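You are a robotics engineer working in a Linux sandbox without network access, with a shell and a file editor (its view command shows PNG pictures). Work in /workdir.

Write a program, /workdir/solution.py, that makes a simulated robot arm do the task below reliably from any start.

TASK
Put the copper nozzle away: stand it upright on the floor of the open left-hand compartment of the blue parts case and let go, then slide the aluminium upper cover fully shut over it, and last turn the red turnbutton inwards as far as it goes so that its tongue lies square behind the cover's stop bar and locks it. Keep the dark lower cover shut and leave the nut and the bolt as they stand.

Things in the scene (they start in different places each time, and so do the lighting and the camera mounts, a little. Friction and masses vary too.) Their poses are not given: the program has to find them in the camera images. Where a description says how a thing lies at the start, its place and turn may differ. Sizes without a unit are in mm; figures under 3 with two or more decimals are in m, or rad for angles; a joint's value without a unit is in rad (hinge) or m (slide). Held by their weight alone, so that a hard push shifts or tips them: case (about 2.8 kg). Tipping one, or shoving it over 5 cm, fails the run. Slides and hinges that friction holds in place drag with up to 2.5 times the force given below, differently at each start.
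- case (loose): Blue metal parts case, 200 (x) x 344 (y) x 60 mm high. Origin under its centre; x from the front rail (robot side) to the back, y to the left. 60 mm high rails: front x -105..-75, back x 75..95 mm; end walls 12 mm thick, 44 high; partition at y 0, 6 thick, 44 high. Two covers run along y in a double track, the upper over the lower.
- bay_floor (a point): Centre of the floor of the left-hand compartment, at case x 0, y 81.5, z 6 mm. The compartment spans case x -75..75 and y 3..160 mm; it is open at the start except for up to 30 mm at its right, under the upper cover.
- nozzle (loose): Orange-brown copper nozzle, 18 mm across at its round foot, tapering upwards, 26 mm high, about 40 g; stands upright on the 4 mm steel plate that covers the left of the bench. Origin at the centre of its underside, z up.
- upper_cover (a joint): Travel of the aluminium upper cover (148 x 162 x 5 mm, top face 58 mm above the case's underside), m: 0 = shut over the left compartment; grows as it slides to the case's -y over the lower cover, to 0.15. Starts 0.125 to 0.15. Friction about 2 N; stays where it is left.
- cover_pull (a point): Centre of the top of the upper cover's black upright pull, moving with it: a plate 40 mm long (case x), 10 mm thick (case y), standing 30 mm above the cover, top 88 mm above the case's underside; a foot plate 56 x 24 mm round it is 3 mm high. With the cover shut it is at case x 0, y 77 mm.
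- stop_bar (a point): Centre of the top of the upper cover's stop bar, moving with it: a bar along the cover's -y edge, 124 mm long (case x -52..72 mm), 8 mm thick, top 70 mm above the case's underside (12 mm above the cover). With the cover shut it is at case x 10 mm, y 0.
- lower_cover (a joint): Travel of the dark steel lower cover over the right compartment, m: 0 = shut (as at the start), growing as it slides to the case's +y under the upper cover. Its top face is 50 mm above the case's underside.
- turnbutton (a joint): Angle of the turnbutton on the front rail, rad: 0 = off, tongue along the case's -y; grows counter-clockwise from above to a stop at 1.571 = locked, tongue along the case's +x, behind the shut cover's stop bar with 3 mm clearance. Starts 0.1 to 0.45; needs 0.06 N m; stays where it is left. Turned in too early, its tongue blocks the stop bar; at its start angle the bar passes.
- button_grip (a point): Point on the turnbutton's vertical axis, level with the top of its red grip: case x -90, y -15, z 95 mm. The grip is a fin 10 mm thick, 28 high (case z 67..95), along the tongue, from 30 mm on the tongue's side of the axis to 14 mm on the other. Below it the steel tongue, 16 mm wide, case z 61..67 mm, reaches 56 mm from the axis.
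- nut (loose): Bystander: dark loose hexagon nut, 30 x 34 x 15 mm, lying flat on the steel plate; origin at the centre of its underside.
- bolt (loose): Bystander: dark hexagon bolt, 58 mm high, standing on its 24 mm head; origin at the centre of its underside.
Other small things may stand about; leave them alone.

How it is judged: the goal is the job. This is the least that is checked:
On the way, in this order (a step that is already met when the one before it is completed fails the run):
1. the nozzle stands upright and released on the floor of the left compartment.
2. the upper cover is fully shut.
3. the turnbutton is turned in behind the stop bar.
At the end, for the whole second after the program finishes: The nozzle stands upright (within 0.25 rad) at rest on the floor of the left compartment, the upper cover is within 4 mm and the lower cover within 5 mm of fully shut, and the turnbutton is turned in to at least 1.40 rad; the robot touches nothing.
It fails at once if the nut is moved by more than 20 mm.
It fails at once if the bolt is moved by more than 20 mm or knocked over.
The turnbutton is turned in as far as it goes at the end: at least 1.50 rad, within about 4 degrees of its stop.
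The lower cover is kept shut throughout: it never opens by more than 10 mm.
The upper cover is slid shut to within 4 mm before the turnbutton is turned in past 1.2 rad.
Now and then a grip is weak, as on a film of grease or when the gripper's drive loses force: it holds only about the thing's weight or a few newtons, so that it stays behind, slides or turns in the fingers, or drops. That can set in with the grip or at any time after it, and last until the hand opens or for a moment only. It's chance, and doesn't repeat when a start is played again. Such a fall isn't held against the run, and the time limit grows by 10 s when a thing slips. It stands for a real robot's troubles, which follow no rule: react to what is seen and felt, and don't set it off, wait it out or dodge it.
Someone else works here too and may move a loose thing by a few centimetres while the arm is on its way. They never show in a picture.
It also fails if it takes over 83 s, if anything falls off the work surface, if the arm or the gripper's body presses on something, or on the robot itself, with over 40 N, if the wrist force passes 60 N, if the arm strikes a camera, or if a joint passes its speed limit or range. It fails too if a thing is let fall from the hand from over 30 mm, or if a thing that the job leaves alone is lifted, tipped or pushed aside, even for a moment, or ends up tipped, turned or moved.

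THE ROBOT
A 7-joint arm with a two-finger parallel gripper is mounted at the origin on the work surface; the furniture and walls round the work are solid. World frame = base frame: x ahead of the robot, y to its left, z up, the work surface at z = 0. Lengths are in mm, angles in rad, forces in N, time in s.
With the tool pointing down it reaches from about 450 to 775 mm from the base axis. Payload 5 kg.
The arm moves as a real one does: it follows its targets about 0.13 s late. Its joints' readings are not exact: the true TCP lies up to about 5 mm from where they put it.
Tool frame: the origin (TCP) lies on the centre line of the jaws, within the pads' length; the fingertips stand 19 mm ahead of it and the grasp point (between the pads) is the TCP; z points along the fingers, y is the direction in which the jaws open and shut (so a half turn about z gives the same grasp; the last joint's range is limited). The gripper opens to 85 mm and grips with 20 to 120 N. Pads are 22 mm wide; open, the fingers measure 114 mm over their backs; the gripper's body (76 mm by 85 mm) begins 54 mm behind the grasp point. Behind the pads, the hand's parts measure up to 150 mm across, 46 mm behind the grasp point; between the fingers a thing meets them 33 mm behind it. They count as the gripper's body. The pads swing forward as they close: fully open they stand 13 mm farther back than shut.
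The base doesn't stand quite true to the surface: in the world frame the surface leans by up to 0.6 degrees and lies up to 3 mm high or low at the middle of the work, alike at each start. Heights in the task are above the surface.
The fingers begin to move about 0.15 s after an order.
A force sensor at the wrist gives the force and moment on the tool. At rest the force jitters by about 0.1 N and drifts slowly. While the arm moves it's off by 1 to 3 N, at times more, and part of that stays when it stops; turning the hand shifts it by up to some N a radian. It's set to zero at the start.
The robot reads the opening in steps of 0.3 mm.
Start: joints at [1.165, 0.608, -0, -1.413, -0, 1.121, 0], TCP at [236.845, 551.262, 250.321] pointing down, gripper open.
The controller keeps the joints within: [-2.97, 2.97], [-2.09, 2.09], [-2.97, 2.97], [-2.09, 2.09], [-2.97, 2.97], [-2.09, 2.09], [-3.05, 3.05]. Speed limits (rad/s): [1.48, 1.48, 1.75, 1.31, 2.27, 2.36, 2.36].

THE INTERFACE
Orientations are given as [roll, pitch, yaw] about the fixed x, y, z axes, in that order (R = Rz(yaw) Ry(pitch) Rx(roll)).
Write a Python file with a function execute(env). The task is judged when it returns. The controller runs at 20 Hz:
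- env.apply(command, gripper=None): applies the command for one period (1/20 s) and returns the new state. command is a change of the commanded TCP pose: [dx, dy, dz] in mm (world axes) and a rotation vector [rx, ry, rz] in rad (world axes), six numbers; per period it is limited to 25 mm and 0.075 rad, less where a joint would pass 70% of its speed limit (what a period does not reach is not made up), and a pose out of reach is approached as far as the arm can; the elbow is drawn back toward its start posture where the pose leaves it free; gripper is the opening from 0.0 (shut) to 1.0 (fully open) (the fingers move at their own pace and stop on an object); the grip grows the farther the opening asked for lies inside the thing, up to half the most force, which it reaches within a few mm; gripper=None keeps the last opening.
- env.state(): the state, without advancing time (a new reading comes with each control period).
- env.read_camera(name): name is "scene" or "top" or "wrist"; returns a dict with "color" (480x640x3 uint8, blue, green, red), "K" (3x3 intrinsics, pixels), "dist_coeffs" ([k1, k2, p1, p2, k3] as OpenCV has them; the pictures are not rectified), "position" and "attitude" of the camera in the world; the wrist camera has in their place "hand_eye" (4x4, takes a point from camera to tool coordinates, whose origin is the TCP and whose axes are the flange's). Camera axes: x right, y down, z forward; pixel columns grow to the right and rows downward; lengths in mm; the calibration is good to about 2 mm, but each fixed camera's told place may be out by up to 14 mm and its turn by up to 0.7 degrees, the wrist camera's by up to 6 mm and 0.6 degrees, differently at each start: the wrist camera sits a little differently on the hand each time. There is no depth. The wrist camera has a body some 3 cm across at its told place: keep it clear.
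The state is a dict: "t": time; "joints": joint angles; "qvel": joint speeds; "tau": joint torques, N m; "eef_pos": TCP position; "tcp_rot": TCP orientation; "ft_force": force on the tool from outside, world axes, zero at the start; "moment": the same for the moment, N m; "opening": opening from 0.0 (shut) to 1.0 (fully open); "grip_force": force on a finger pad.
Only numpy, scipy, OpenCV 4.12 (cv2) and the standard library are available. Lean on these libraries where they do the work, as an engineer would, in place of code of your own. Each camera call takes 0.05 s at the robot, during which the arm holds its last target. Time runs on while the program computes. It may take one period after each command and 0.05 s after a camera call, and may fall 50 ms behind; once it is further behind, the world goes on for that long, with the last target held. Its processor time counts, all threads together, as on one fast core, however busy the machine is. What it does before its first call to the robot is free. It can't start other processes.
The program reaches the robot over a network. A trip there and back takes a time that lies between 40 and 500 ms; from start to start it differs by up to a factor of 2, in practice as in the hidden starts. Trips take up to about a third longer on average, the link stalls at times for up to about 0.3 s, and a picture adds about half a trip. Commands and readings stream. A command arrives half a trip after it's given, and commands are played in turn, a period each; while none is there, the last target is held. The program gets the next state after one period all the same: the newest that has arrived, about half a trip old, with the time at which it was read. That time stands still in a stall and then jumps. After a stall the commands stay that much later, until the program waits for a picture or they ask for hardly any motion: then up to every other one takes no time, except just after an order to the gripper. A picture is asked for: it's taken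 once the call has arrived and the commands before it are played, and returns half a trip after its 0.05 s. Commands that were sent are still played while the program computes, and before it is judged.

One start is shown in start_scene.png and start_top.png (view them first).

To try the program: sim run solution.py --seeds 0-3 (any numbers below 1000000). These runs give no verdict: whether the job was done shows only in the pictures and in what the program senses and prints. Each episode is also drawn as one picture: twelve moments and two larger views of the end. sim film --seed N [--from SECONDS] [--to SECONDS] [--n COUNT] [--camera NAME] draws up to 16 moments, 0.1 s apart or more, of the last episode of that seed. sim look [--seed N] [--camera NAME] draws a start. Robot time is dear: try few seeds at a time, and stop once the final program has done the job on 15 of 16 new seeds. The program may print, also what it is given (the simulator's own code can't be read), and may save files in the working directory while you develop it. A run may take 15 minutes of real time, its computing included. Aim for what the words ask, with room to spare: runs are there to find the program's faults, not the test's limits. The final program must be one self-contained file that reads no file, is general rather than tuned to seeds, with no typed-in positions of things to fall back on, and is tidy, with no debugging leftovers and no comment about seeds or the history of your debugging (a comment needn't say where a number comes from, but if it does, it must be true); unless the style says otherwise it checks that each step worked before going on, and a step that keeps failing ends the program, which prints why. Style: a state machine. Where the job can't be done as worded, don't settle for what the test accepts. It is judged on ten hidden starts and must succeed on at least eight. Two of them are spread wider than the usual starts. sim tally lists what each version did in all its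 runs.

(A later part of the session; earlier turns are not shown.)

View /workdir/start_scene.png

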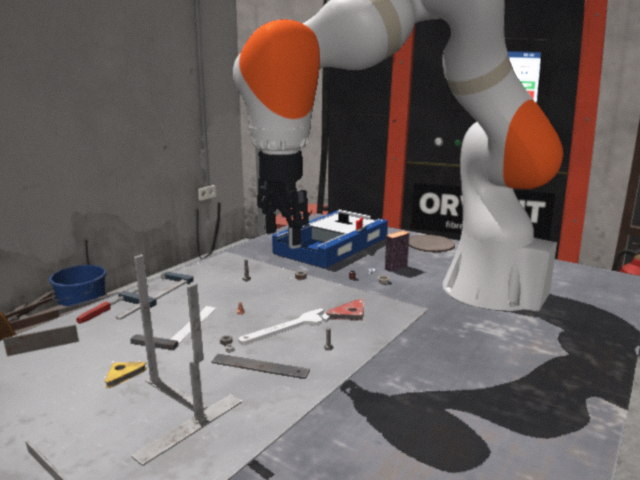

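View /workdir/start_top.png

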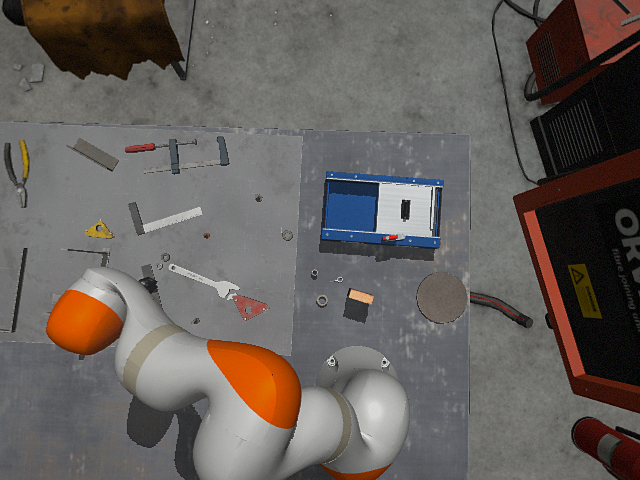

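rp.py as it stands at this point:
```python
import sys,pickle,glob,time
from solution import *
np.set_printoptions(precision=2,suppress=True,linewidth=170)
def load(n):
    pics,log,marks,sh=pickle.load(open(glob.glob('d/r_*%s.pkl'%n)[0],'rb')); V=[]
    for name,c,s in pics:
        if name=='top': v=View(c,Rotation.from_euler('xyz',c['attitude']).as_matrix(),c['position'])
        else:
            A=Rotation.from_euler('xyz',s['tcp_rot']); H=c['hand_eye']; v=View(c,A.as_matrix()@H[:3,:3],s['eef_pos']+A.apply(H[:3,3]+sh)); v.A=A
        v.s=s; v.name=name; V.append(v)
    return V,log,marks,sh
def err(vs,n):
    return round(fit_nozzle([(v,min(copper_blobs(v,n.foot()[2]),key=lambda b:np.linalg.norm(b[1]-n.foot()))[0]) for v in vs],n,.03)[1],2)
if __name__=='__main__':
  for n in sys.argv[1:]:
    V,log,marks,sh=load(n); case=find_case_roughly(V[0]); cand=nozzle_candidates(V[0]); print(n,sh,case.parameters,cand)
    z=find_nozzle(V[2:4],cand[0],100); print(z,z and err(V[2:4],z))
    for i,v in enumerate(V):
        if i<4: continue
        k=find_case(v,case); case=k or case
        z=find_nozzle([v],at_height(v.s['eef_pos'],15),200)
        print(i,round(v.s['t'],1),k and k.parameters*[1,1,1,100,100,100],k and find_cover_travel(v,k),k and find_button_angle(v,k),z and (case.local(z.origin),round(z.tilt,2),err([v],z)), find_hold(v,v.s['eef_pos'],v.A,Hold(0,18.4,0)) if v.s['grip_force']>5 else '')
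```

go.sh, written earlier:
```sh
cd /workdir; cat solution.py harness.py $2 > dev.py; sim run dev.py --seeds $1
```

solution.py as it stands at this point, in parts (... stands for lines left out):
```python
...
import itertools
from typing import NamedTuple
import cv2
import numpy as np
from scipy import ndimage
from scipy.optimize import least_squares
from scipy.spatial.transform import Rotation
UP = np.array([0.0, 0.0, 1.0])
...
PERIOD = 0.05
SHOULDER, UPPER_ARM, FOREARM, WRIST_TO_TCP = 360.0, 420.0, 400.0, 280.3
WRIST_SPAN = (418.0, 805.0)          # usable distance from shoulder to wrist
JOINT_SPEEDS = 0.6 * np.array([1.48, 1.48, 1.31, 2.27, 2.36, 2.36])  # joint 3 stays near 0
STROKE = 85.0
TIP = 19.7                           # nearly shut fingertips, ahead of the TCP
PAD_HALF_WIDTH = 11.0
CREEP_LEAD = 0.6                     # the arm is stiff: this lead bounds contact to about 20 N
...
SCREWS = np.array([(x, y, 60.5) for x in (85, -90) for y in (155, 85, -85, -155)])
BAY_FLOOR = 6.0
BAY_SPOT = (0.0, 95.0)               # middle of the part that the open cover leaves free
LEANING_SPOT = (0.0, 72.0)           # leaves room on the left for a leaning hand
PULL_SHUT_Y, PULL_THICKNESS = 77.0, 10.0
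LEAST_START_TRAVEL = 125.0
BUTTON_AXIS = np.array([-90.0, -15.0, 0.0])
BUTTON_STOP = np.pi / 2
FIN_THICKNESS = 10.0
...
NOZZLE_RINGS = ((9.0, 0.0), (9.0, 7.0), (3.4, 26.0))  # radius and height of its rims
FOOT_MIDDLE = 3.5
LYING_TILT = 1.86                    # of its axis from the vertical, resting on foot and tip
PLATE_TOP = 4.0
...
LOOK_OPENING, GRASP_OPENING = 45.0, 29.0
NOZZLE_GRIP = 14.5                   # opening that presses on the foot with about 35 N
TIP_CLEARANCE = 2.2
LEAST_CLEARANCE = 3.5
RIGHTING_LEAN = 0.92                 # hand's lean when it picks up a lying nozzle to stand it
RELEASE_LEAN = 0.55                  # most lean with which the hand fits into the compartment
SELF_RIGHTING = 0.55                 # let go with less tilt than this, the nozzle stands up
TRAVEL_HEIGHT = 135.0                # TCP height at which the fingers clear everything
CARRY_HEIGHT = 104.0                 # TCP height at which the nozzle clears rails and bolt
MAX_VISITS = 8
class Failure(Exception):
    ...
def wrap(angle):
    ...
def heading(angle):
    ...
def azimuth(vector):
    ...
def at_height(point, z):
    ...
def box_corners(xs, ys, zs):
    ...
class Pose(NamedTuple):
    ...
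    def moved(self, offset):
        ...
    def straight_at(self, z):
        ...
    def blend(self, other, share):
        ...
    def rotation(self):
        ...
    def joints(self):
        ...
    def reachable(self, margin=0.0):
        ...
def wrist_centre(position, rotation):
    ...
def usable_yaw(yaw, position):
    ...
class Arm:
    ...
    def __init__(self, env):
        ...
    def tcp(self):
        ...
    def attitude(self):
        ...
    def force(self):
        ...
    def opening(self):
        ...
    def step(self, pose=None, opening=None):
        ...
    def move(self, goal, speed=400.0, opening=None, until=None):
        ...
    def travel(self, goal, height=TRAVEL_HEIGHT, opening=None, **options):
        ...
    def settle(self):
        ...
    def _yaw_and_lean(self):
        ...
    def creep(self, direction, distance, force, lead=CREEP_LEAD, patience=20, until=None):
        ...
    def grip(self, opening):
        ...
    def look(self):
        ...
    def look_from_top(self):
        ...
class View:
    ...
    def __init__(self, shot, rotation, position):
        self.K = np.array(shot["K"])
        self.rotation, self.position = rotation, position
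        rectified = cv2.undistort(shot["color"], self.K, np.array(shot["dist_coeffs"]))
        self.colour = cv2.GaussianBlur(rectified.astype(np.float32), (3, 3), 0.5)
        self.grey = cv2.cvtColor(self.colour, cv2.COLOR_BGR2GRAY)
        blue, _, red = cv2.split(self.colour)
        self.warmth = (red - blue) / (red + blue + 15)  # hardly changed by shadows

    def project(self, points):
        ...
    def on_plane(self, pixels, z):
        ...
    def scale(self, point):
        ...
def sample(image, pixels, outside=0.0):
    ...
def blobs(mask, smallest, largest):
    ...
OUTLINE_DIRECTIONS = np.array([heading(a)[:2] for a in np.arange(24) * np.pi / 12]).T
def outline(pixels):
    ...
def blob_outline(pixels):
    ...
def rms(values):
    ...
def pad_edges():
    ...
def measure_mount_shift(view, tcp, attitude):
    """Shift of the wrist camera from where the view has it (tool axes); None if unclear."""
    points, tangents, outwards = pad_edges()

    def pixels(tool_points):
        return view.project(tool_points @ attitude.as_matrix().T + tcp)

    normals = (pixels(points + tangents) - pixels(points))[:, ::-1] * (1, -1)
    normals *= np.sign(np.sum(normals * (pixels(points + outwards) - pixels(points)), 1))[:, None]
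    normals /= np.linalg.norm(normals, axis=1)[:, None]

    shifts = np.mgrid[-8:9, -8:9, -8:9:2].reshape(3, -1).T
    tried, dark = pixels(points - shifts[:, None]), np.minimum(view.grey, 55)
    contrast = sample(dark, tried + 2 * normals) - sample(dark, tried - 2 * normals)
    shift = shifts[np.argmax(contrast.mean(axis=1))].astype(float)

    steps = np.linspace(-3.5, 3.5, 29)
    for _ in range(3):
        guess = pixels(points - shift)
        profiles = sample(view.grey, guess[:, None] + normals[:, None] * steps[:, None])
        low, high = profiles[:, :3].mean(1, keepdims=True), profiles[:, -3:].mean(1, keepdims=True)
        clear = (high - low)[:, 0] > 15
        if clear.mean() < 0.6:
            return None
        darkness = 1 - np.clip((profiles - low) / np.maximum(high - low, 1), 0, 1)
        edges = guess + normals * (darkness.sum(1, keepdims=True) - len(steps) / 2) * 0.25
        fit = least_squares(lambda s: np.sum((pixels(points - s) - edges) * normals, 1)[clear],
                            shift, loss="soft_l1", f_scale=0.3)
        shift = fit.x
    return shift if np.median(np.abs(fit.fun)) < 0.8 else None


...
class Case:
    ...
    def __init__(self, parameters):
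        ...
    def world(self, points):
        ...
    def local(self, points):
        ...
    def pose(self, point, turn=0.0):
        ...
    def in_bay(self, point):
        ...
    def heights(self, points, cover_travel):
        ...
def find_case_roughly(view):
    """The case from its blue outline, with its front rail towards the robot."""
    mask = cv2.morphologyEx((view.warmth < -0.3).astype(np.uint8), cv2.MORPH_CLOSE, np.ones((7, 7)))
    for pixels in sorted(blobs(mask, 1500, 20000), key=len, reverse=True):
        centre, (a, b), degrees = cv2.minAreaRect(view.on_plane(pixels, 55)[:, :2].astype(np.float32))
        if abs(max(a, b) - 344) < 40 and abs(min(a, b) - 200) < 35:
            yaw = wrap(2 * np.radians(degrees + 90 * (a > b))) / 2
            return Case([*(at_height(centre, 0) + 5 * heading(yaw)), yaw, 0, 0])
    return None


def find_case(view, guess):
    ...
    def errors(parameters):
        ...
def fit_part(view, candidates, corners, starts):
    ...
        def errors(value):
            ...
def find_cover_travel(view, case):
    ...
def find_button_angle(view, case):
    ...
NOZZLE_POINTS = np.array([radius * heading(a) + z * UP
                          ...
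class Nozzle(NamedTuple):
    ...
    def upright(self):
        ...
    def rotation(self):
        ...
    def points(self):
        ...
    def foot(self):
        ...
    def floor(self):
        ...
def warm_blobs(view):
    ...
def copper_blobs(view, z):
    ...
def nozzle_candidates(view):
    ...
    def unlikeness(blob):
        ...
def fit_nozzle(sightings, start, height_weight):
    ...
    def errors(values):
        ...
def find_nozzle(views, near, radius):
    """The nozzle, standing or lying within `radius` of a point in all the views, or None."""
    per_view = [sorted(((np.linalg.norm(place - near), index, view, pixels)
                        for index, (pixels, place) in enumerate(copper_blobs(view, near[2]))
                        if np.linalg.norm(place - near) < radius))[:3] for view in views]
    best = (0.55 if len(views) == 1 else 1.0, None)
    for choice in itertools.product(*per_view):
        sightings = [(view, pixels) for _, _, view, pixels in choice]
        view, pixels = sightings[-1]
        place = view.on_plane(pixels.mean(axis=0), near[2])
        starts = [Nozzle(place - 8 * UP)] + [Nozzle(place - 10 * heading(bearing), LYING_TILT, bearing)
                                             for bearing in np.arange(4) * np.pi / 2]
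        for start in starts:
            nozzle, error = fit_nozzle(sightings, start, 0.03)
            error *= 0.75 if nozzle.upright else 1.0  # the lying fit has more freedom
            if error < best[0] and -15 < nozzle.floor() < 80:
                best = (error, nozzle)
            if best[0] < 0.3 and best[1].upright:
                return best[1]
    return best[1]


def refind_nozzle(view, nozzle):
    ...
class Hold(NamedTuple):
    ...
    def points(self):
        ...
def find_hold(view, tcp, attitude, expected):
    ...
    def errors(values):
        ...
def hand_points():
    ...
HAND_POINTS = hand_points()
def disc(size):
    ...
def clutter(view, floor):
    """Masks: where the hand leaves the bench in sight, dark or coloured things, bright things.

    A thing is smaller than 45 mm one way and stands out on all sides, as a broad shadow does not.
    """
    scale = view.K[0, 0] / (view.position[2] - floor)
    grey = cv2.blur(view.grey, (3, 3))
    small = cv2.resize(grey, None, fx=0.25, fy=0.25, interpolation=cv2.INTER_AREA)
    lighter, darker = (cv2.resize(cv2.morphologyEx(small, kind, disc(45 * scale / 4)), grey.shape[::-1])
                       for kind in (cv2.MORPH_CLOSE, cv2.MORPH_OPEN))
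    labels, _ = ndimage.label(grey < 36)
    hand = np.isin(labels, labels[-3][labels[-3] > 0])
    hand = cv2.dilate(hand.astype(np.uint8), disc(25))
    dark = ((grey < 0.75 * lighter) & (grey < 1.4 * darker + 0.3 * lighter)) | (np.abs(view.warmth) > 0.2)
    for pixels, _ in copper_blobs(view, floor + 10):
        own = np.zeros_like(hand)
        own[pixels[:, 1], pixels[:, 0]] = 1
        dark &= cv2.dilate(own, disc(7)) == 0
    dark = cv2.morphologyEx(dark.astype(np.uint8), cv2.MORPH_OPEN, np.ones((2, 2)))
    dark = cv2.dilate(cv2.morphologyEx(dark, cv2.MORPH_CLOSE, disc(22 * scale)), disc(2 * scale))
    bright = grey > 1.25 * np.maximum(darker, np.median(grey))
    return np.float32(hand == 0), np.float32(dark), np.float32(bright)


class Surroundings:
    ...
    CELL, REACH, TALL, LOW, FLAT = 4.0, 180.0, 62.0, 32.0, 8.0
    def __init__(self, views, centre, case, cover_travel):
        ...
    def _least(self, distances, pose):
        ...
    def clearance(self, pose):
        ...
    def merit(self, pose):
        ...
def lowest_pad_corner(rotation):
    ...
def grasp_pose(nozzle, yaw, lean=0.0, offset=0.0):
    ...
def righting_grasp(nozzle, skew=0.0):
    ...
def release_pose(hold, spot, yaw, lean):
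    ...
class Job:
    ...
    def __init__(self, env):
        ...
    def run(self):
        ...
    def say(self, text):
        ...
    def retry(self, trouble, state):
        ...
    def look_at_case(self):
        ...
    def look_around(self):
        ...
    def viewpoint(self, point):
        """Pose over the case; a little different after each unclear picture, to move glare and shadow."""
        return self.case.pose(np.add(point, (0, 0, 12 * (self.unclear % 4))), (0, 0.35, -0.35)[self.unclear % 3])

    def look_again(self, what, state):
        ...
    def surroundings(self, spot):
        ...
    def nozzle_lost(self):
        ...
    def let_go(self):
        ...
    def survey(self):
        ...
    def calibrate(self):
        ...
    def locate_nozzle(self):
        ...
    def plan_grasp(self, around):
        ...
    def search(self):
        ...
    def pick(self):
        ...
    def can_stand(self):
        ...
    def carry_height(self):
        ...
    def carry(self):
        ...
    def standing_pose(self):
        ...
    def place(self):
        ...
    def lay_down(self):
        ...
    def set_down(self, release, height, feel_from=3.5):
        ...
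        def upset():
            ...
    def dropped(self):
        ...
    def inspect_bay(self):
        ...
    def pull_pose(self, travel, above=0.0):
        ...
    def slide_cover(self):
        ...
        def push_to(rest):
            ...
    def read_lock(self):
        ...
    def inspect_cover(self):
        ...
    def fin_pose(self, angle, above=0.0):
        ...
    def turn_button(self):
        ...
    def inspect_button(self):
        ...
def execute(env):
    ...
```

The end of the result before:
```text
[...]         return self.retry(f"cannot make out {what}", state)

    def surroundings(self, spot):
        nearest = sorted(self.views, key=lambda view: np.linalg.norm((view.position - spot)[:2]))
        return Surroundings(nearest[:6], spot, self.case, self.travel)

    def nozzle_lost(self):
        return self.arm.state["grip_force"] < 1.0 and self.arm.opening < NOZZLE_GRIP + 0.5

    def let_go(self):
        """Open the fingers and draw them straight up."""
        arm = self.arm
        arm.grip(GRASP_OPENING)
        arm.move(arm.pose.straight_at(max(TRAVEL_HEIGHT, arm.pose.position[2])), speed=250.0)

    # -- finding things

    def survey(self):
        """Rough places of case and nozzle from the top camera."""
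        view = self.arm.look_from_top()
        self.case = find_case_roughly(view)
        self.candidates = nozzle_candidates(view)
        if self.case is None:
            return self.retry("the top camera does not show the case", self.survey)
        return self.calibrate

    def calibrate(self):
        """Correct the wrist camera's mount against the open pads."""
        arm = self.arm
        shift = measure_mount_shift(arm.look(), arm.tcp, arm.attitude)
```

```bash
cd /workdir; python3 - <<'E'
s=open('solution.py').read()
def rep(a,b):
    global s
    assert a in s, a
    s=s.replace(a,b)
rep("""        return self.case.pose(np.add(point, (0, 0, 12 * (self.unclear % 4))), (0, 0.35, -0.35)[self.unclear % 3])
""","""        rise, turn = 12 * (self.unclear % 4), (0, 0.35, -0.35)[self.unclear % 3]
        return self.case.pose(point + rise * UP, turn)
""")
rep("""        blue, _, red = cv2.split(self.colour)
""","""        self.black = np.percentile(self.grey[::4, ::4], 6)  # in a wrist picture: the hand
        blue, _, red = cv2.split(self.colour)
""")
rep("np.minimum(view.grey, 55)","np.minimum(view.grey, view.black + 42)")
rep("ndimage.label(grey < 36)","ndimage.label(grey < view.black + 23)")
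rep("            if error < best[0] and -15","            if error < best[0] and -15")
open('solution.py','w').write(s)
E
python3 - <<'E'
from rp import *
seen=set()
for f in sorted(glob.glob('d/r_*'))[4:]:
    V,log,marks,sh=load(f[-14:-4]); key=tuple(np.round(sh))
    if key in seen: continue
    seen.add(key); v=V[1]; d=measure_mount_shift(v,v.s['eef_pos'],v.A)
    case=find_case_roughly(V[0]); w=[]
    for u in V[4:]:
        k=find_case(u,case)
        if k:
            case=k; p=u.project(k.world([[85,y,60] for y in (-120,-40,40,120)])); p=p[(p>2).all(1)&(p<(637,477)).all(1)]
            if len(p): w.append(sample(u.warmth,p).max())
    print(f[-8:-4],d,'black %.0f %.0f'%(v.black,max(u.black for u in V[1:])),'rail %.2f'%max(w,default=0),'top blue %.2f'%sample(V[0].warmth,V[0].project(case.world([[0,90,6]])))[0])
E
```

```text
4789 [-0.14 -0.06 -0.13] black 16 19 rail -0.51 top blue -0.60
4971 [-0.25 -0.04 -0.13] black 11 13 rail -0.57 top blue -0.49
5359 [0.21 0.08 0.06] black 13 14 rail -0.57 top blue -0.60
6186 [ 0.04 -0.04 -0.09] black 9 16 rail -0.56 top blue -0.59
1518 [-0.06 -0.   -0.  ] black 16 20 rail -0.54 top blue -0.54
1678 [0.16 0.09 0.08] black 27 27 rail -0.56 top blue -0.57
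1717 [0.11 0.05 0.01] black 15 17 rail -0.44 top blue -0.62
1808 [0.26 0.12 0.11] black 13 20 rail -0.54 top blue -0.59
1477 [0.01 0.   0.03] black 17 23 rail -0.54 top blue -0.49
1747 [0.   0.   0.01] black 13 24 rail -0.59 top blue -0.59
1846 [-0.   -0.   -0.01] black 17 17 rail -0.55 top blue -0.57
2013 [-0.  0. -0.] black 19 35 rail 0.00 top blue -0.50
8003 [ 0. -0. -0.] black 14 22 rail -0.48 top blue -0.57
8004 [-0.    0.   -0.01] black 14 16 rail -0.55 top blue -0.47
8006 [-0. -0. -0.] black 19 23 rail -0.48 top blue -0.62
8062 [-0.   -0.   -0.01] black 16 24 rail -0.42 top blue -0.56
6461 [-0. -0. -0.] black 17 36 rail -0.48 top blue -0.56
0984 [0. 0. 0.] black 14 14 rail -0.57 top blue -0.53
2920 [-0.   -0.   -0.01] black 11 23 rail -0.52 top blue -0.59
8651 [-0. -0.  0.] black 32 32 rail -0.53 top blue -0.57
7961 [0.01 0.   0.06] black 11 12 rail -0.58 top blue -0.60
7976 [-0.    0.   -0.01] black 14 16 rail -0.57 top blue -0.59
8034 [0.   0.   0.05] black 17 31 rail -0.55 top blue -0.39
8140 [ 0. -0.  0.] black 13 27 rail -0.54 top blue -0.53
```

```bash
cd /workdir; python3 - <<'E'
s=open('solution.py').read()
a=s.index("    mask = cv2.morphologyEx((view.warmth < -0.3)"); b=s.index("        centre, (a, b), degrees")
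s=s[:a]+'''    masks = (cv2.morphologyEx((view.warmth < level).astype(np.uint8), cv2.MORPH_CLOSE, np.ones((7, 7)))
             for level in (-0.3, -0.2))
    for pixels in (pixels for mask in masks for pixels in blobs(mask, 1500, 20000)):
'''+s[b:]
open('solution.py','w').write(s)
E
python3 rp.py 8034 | head -1; sim run solution.py --seeds 100-107 > f1.txt; grep -vE "\] (survey|calibrate|locate_nozzle|pick|carry|place|inspect_|slide_cover|turn_button)|printed|drawn" f1.txt
```

```text
8034 [2.81 3.79 0.58] [589.53 -48.25   0.    -0.09   0.     0.  ] [array([553.98, 267.51,  14.  ])]
seed 100: ran (36.65 s, 0.41 s of it while the program computed)
  peaks (forces smoothed over 0.04 s; joint_speed as a share of its limit): {'wrist_N': 24.56, 'joint_speed': 0.48}
    [ 27.3 s]   cover 0.4 mm open, turnbutton at 0.38 rad
    [ 35.3 s]   cover 0.4 mm open, turnbutton at 1.56 rad
    [ 35.3 s] done: the nozzle is put away, the cover shut and the turnbutton locked
seed 101: ran (37.31 s, 0.18 s of it while the program computed)
  peaks (forces smoothed over 0.04 s; joint_speed as a share of its limit): {'wrist_N': 18.98, 'joint_speed': 0.46}
    [ 27.2 s]   cover 0.1 mm open, turnbutton at 0.32 rad
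    [ 36.0 s]   cover 0.1 mm open, turnbutton at 1.57 rad
    [ 36.0 s] done: the nozzle is put away, the cover shut and the turnbutton locked
seed 102: ran (36.8 s, 0.47 s of it while the program computed)
  peaks (forces smoothed over 0.04 s; joint_speed as a share of its limit): {'wrist_N': 18.07, 'joint_speed': 0.45}; upsets: ['nozzle was moved 26 mm at 1.3 s']
    [ 27.7 s]   cover 0.5 mm open, turnbutton at 0.35 rad
    [ 35.5 s]   cover 0.4 mm open, turnbutton at 1.57 rad
    [ 35.5 s] done: the nozzle is put away, the cover shut and the turnbutton locked
seed 103: ran (38.51 s, 0.49 s of it while the program computed)
  peaks (forces smoothed over 0.04 s; joint_speed as a share of its limit): {'wrist_N': 22.66, 'joint_speed': 0.61}; upsets: ['nozzle was moved 18 mm at 1.4 s']
    [ 29.2 s]   cover 0.3 mm open, turnbutton at 0.33 rad
    [ 37.2 s]   cover 0.4 mm open, turnbutton at 1.57 rad
    [ 37.2 s] done: the nozzle is put away, the cover shut and the turnbutton locked
seed 104: ran (36.03 s, 0.18 s of it while the program computed)
  peaks (forces smoothed over 0.04 s; joint_speed as a share of its limit): {'wrist_N': 21.8, 'joint_speed': 0.52}
    [ 26.9 s]   cover 0.4 mm open, turnbutton at 0.38 rad
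    [ 34.7 s]   cover 0.5 mm open, turnbutton at 1.57 rad
    [ 34.7 s] done: the nozzle is put away, the cover shut and the turnbutton locked
seed 105: ran (48.23 s, 0.42 s of it while the program computed)
  peaks (forces smoothed over 0.04 s; joint_speed as a share of its limit): {'wrist_N': 20.88, 'joint_speed': 0.47}; upsets: ['nozzle was moved 29 mm at 1.1 s']
    [  8.8 s]   the nozzle does not come up with the hand
    [ 14.6 s]   the nozzle does not come up with the hand
    [ 38.3 s]   cover 0.2 mm open, turnbutton at 0.32 rad
    [ 46.9 s]   cover 0.2 mm open, turnbutton at 1.56 rad
    [ 46.9 s] done: the nozzle is put away, the cover shut and the turnbutton locked
seed 106: ran (37.75 s, 0.56 s of it while the program computed)
  peaks (forces smoothed over 0.04 s; joint_speed as a share of its limit): {'wrist_N': 14.6, 'joint_speed': 0.45}
    [ 27.8 s]   cover 0.2 mm open, turnbutton at 0.27 rad
    [ 36.4 s]   cover 0.3 mm open, turnbutton at 1.56 rad
    [ 36.4 s] done: the nozzle is put away, the cover shut and the turnbutton locked
seed 107: ran (36.99 s, 0.38 s of it while the program computed)
  peaks (forces smoothed over 0.04 s; joint_speed as a share of its limit): {'wrist_N': 16.8, 'joint_speed': 0.6}
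    [ 27.1 s]   cover 0.3 mm open, turnbutton at 0.13 rad
    [ 35.7 s]   cover 0.3 mm open, turnbutton at 1.57 rad
    [ 35.7 s] done: the nozzle is put away, the cover shut and the turnbutton locked
8 run
```

```bash
cd /workdir; sim run solution.py --seeds 108-115 > f2.txt; grep -vE "\] (survey|calibrate|locate_nozzle|pick|carry|place|inspect_|slide_cover|turn_button)|printed|drawn" f2.txt; python3 - <<'E'
import cv2,numpy as np,re
fs=re.findall(r'picture: (\S+)',open('f1.txt').read()+open('f2.txt').read())
ims=[cv2.resize(cv2.imread(f)[675:],(900,338)) for f in fs]
cv2.imwrite('m.png',np.vstack([np.hstack(ims[i:i+2]) for i in range(0,8,2)])); cv2.imwrite('m0.png',np.vstack([np.hstack(ims[i:i+2]) for i in range(8,16,2)]))
E
```

View /workdir/m.png

View /workdir/m0.png

```text
seed 108: ran (36.23 s, 0.44 s of it while the program computed)
  peaks (forces smoothed over 0.04 s; joint_speed as a share of its limit): {'wrist_N': 27.11, 'joint_speed': 0.6}; upsets: ['nozzle was moved 27 mm at 1.4 s']
    [ 27.1 s]   cover 0.3 mm open, turnbutton at 0.39 rad
    [ 34.9 s]   cover 0.4 mm open, turnbutton at 1.56 rad
    [ 34.9 s] done: the nozzle is put away, the cover shut and the turnbutton locked
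seed 109: ran (39.64 s, 0.5 s of it while the program computed)
  peaks (forces smoothed over 0.04 s; joint_speed as a share of its limit): {'wrist_N': 20.58, 'joint_speed': 0.47}
    [ 29.6 s]   cover 0.2 mm open, turnbutton at 0.25 rad
    [ 38.3 s]   cover 0.2 mm open, turnbutton at 1.58 rad
    [ 38.3 s] done: the nozzle is put away, the cover shut and the turnbutton locked
seed 110: ran (37.94 s, 0.42 s of it while the program computed)
  peaks (forces smoothed over 0.04 s; joint_speed as a share of its limit): {'wrist_N': 20.47, 'joint_speed': 0.47}
    [ 27.6 s]   cover 0.4 mm open, turnbutton at 0.35 rad
    [ 36.6 s]   cover 0.5 mm open, turnbutton at 1.57 rad
    [ 36.6 s] done: the nozzle is put away, the cover shut and the turnbutton locked
seed 111: ran (39.33 s, 0.35 s of it while the program computed)
  peaks (forces smoothed over 0.04 s; joint_speed as a share of its limit): {'wrist_N': 21.33, 'joint_speed': 0.49}
    [ 29.6 s]   cover 0.1 mm open, turnbutton at 0.35 rad
    [ 37.9 s]   cover 0.2 mm open, turnbutton at 1.57 rad
    [ 37.9 s] done: the nozzle is put away, the cover shut and the turnbutton locked
seed 112: ran (38.23 s, 0.32 s of it while the program computed)
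  peaks (forces smoothed over 0.04 s; joint_speed as a share of its limit): {'wrist_N': 19.67, 'joint_speed': 0.48}
    [ 27.6 s]   cover 0.4 mm open, turnbutton at 0.37 rad
    [ 36.9 s]   cover 0.3 mm open, turnbutton at 1.57 rad
    [ 36.9 s] done: the nozzle is put away, the cover shut and the turnbutton locked
seed 113: ran (39.2 s, 0.26 s of it while the program computed)
  peaks (forces smoothed over 0.04 s; joint_speed as a share of its limit): {'wrist_N': 21.3, 'joint_speed': 0.51}
    [ 28.4 s]   cover 0.1 mm open, turnbutton at 0.18 rad
    [ 37.8 s]   cover 0.2 mm open, turnbutton at 1.57 rad
    [ 37.8 s] done: the nozzle is put away, the cover shut and the turnbutton locked
seed 114: ran (43.18 s, 0.47 s of it while the program computed)
  peaks (forces smoothed over 0.04 s; joint_speed as a share of its limit): {'wrist_N': 18.66, 'joint_speed': 0.44}
    [ 10.2 s]   the nozzle does not come up with the hand
    [ 33.6 s]   cover 0.2 mm open, turnbutton at 0.23 rad
    [ 41.8 s]   cover 0.3 mm open, turnbutton at 1.57 rad
    [ 41.8 s] done: the nozzle is put away, the cover shut and the turnbutton locked
seed 115: ran (36.73 s, 0.47 s of it while the program computed)
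  peaks (forces smoothed over 0.04 s; joint_speed as a share of its limit): {'wrist_N': 17.67, 'joint_speed': 0.45}
    [ 27.6 s]   cover 0.2 mm open, turnbutton at 0.41 rad
    [ 35.4 s]   cover 0.1 mm open, turnbutton at 1.57 rad
    [ 35.4 s] done: the nozzle is put away, the cover shut and the turnbutton locked
8 run
```

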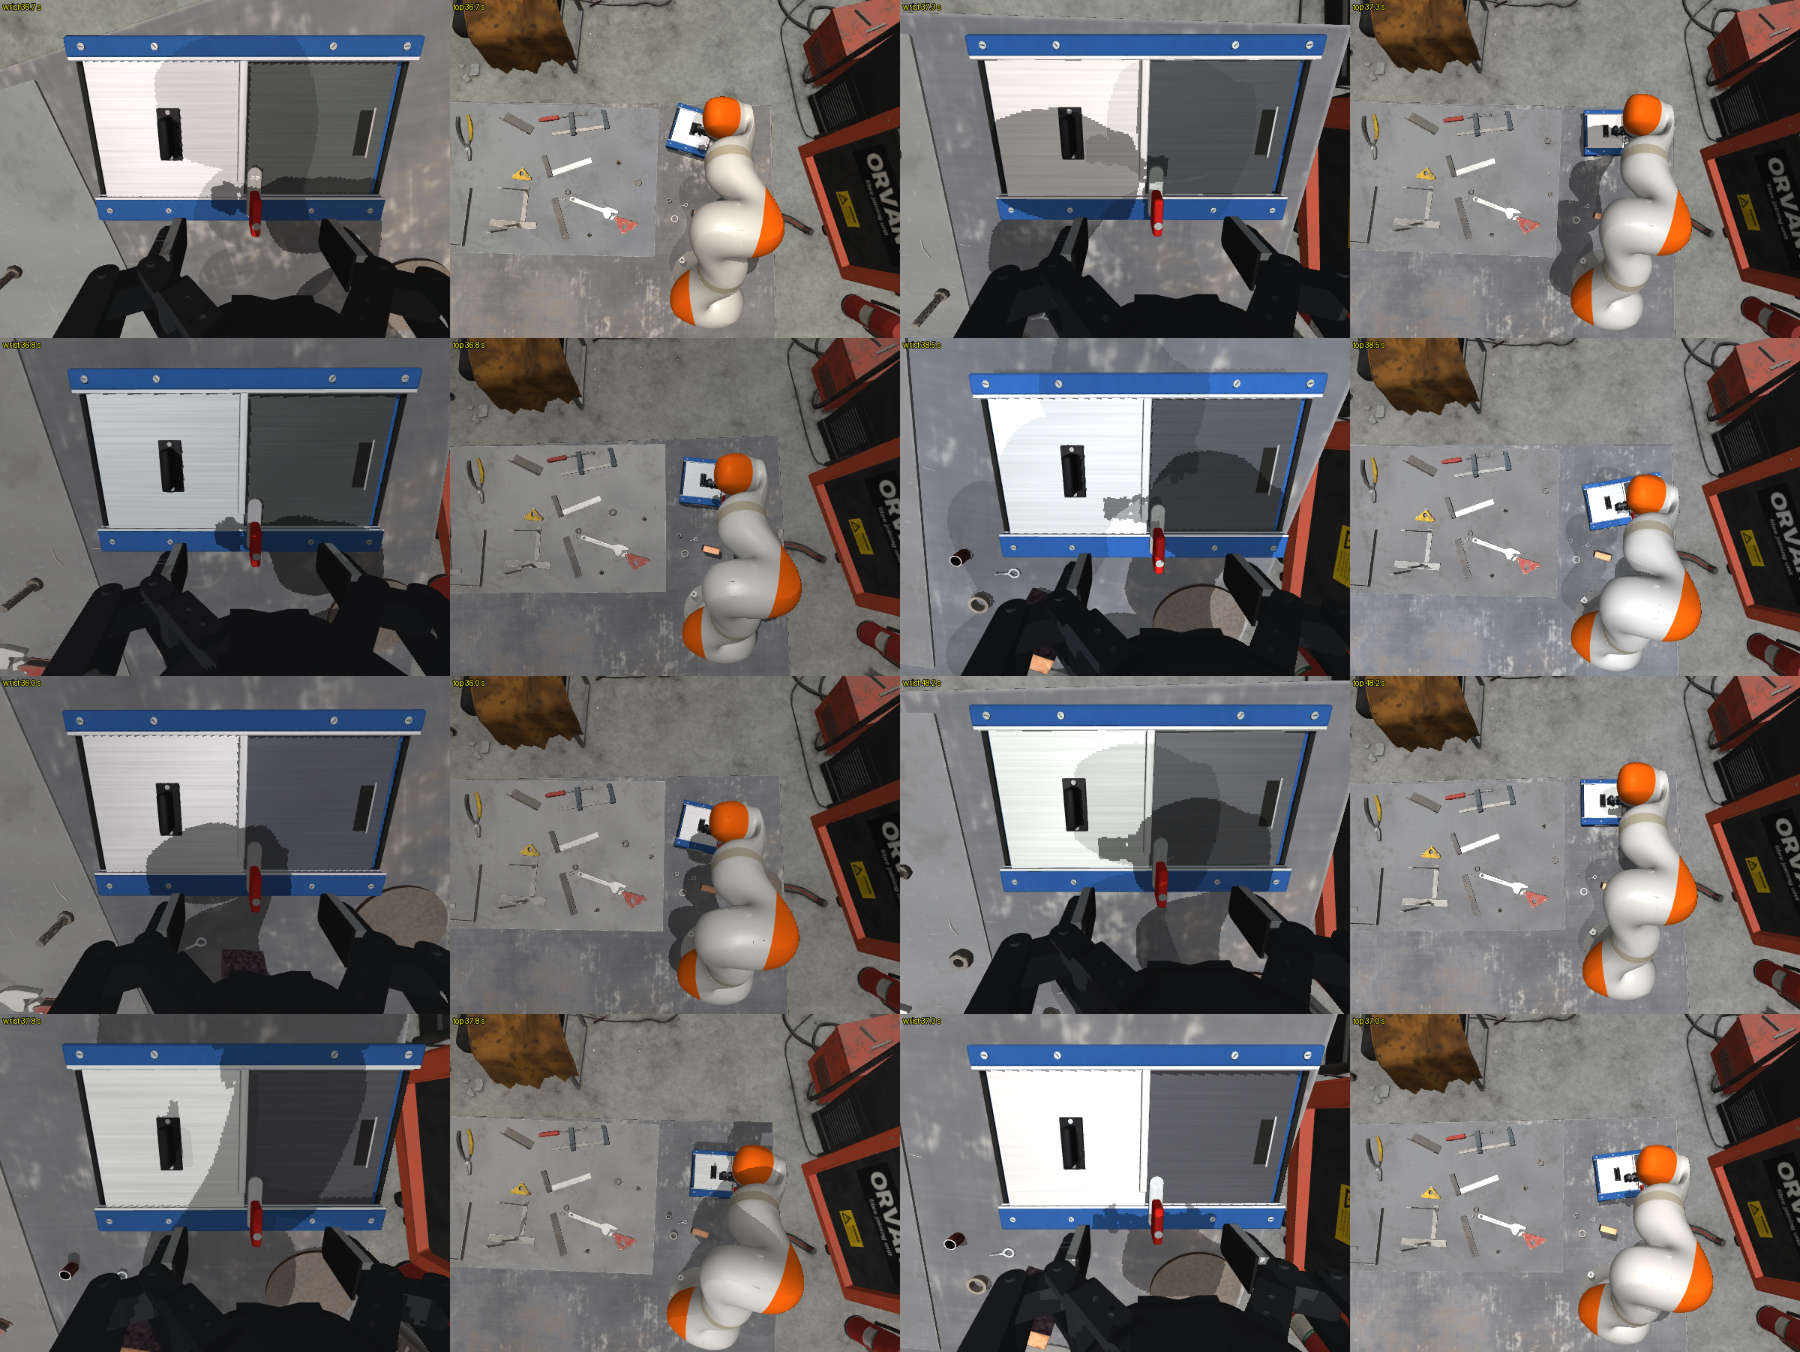

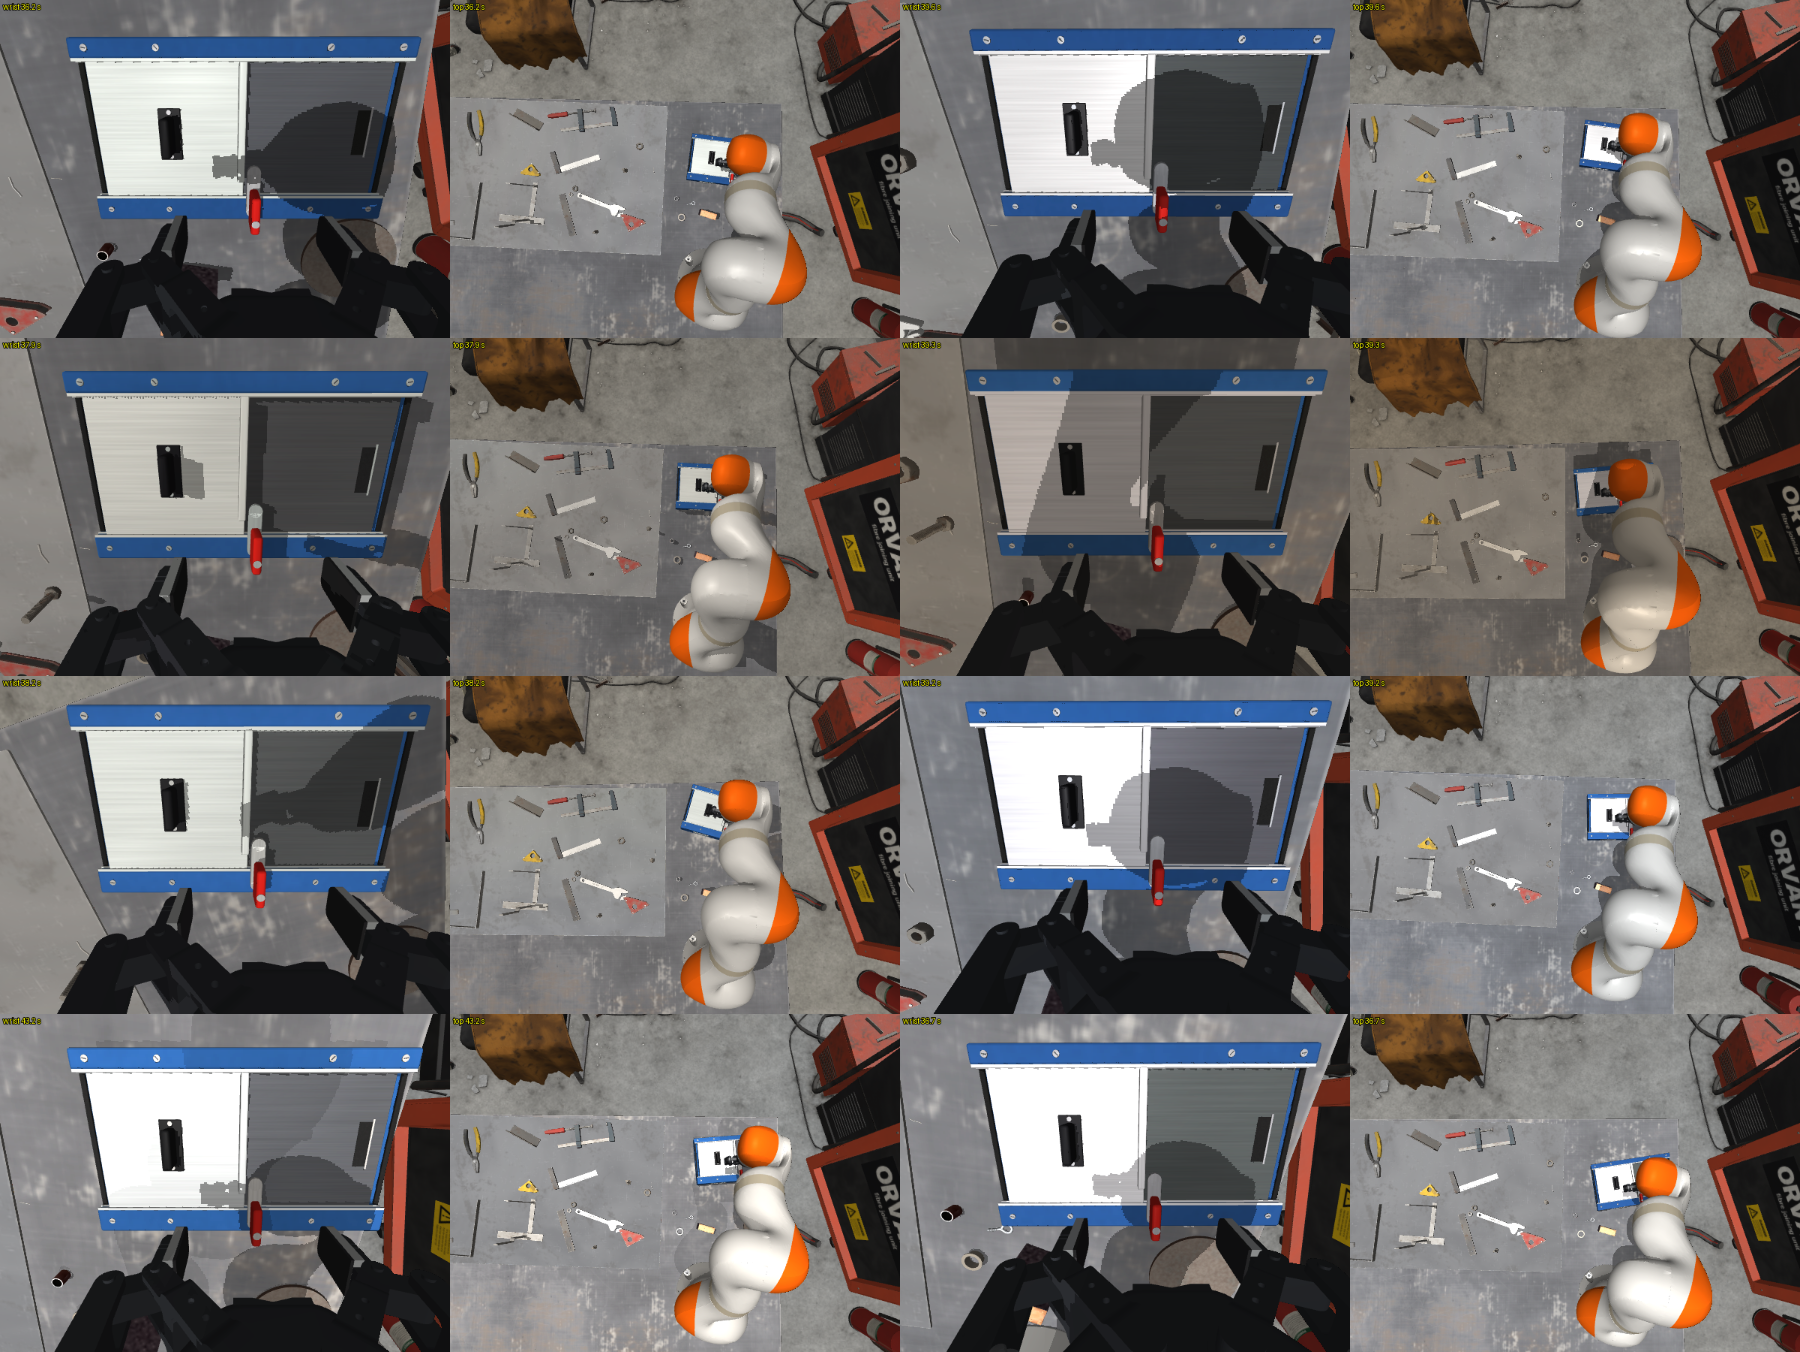

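```bash
cd /workdir; sim tally | tail -8; grep -nE "open\(|pickle|seed|^import|^from" solution.py; wc -l solution.py; grep -c "was moved" f1.txt f2.txt; mkdir -p dev && mv t*.py probe.py lib0.py rp.py sh.py harness.py hook_*.py dev.py dev2.py go.sh m*.png o2.txt f?.txt d dev/; ls
```

```text
version 8, dev.py: 4 runs, on seeds 12-15; peak wrist force 5 N, highest fall 54 mm, largest shift of a thing to be left alone 0 mm
version 9, dev.py: 4 runs, on seeds 12-15; peak wrist force 25 N, highest fall 63 mm, largest shift of a thing to be left alone 0 mm
version 10, dev.py: 8 runs, on seeds 16-23; peak wrist force 22 N, highest fall 0 mm, largest shift of a thing to be left alone 0 mm
version 11, dev.py: 4 runs, on seeds 24-27; peak wrist force 21 N, highest fall 35 mm, largest shift of a thing to be left alone 0 mm
version 12, dev.py: 2 runs, on seeds 12-13; peak wrist force 15 N, highest fall 46 mm, largest shift of a thing to be left alone 0 mm
version 13, dev2.py: 2 runs, on seeds 24-25; peak wrist force 18 N, highest fall 45 mm, largest shift of a thing to be left alone 0 mm
version 14, dev.py: 4 runs, on seeds 12-15; peak wrist force 22 N, highest fall 63 mm, largest shift of a thing to be left alone 0 mm
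version 15, solution.py as it stands: 16 runs, on seeds 100-115; peak wrist force 27 N, highest fall 0 mm, largest shift of a thing to be left alone 0 mm
7:import itertools
8:from typing import NamedTuple
10:import cv2
11:import numpy as np
12:from scipy import ndimage
13:from scipy.optimize import least_squares
14:from scipy.spatial.transform import Rotation
552:    for seed in blobs(view.warmth > 0.1, 5, 5000):
553:        corner = np.maximum(seed.min(axis=0) - 14, 0)
554:        right, bottom = seed.max(axis=0) + 15
557:        columns, rows = (seed - corner).T
1238 solution.py
f1.txt:3
f2.txt:1
dev
pics
solution.py
start_scene.png
start_top.png
```

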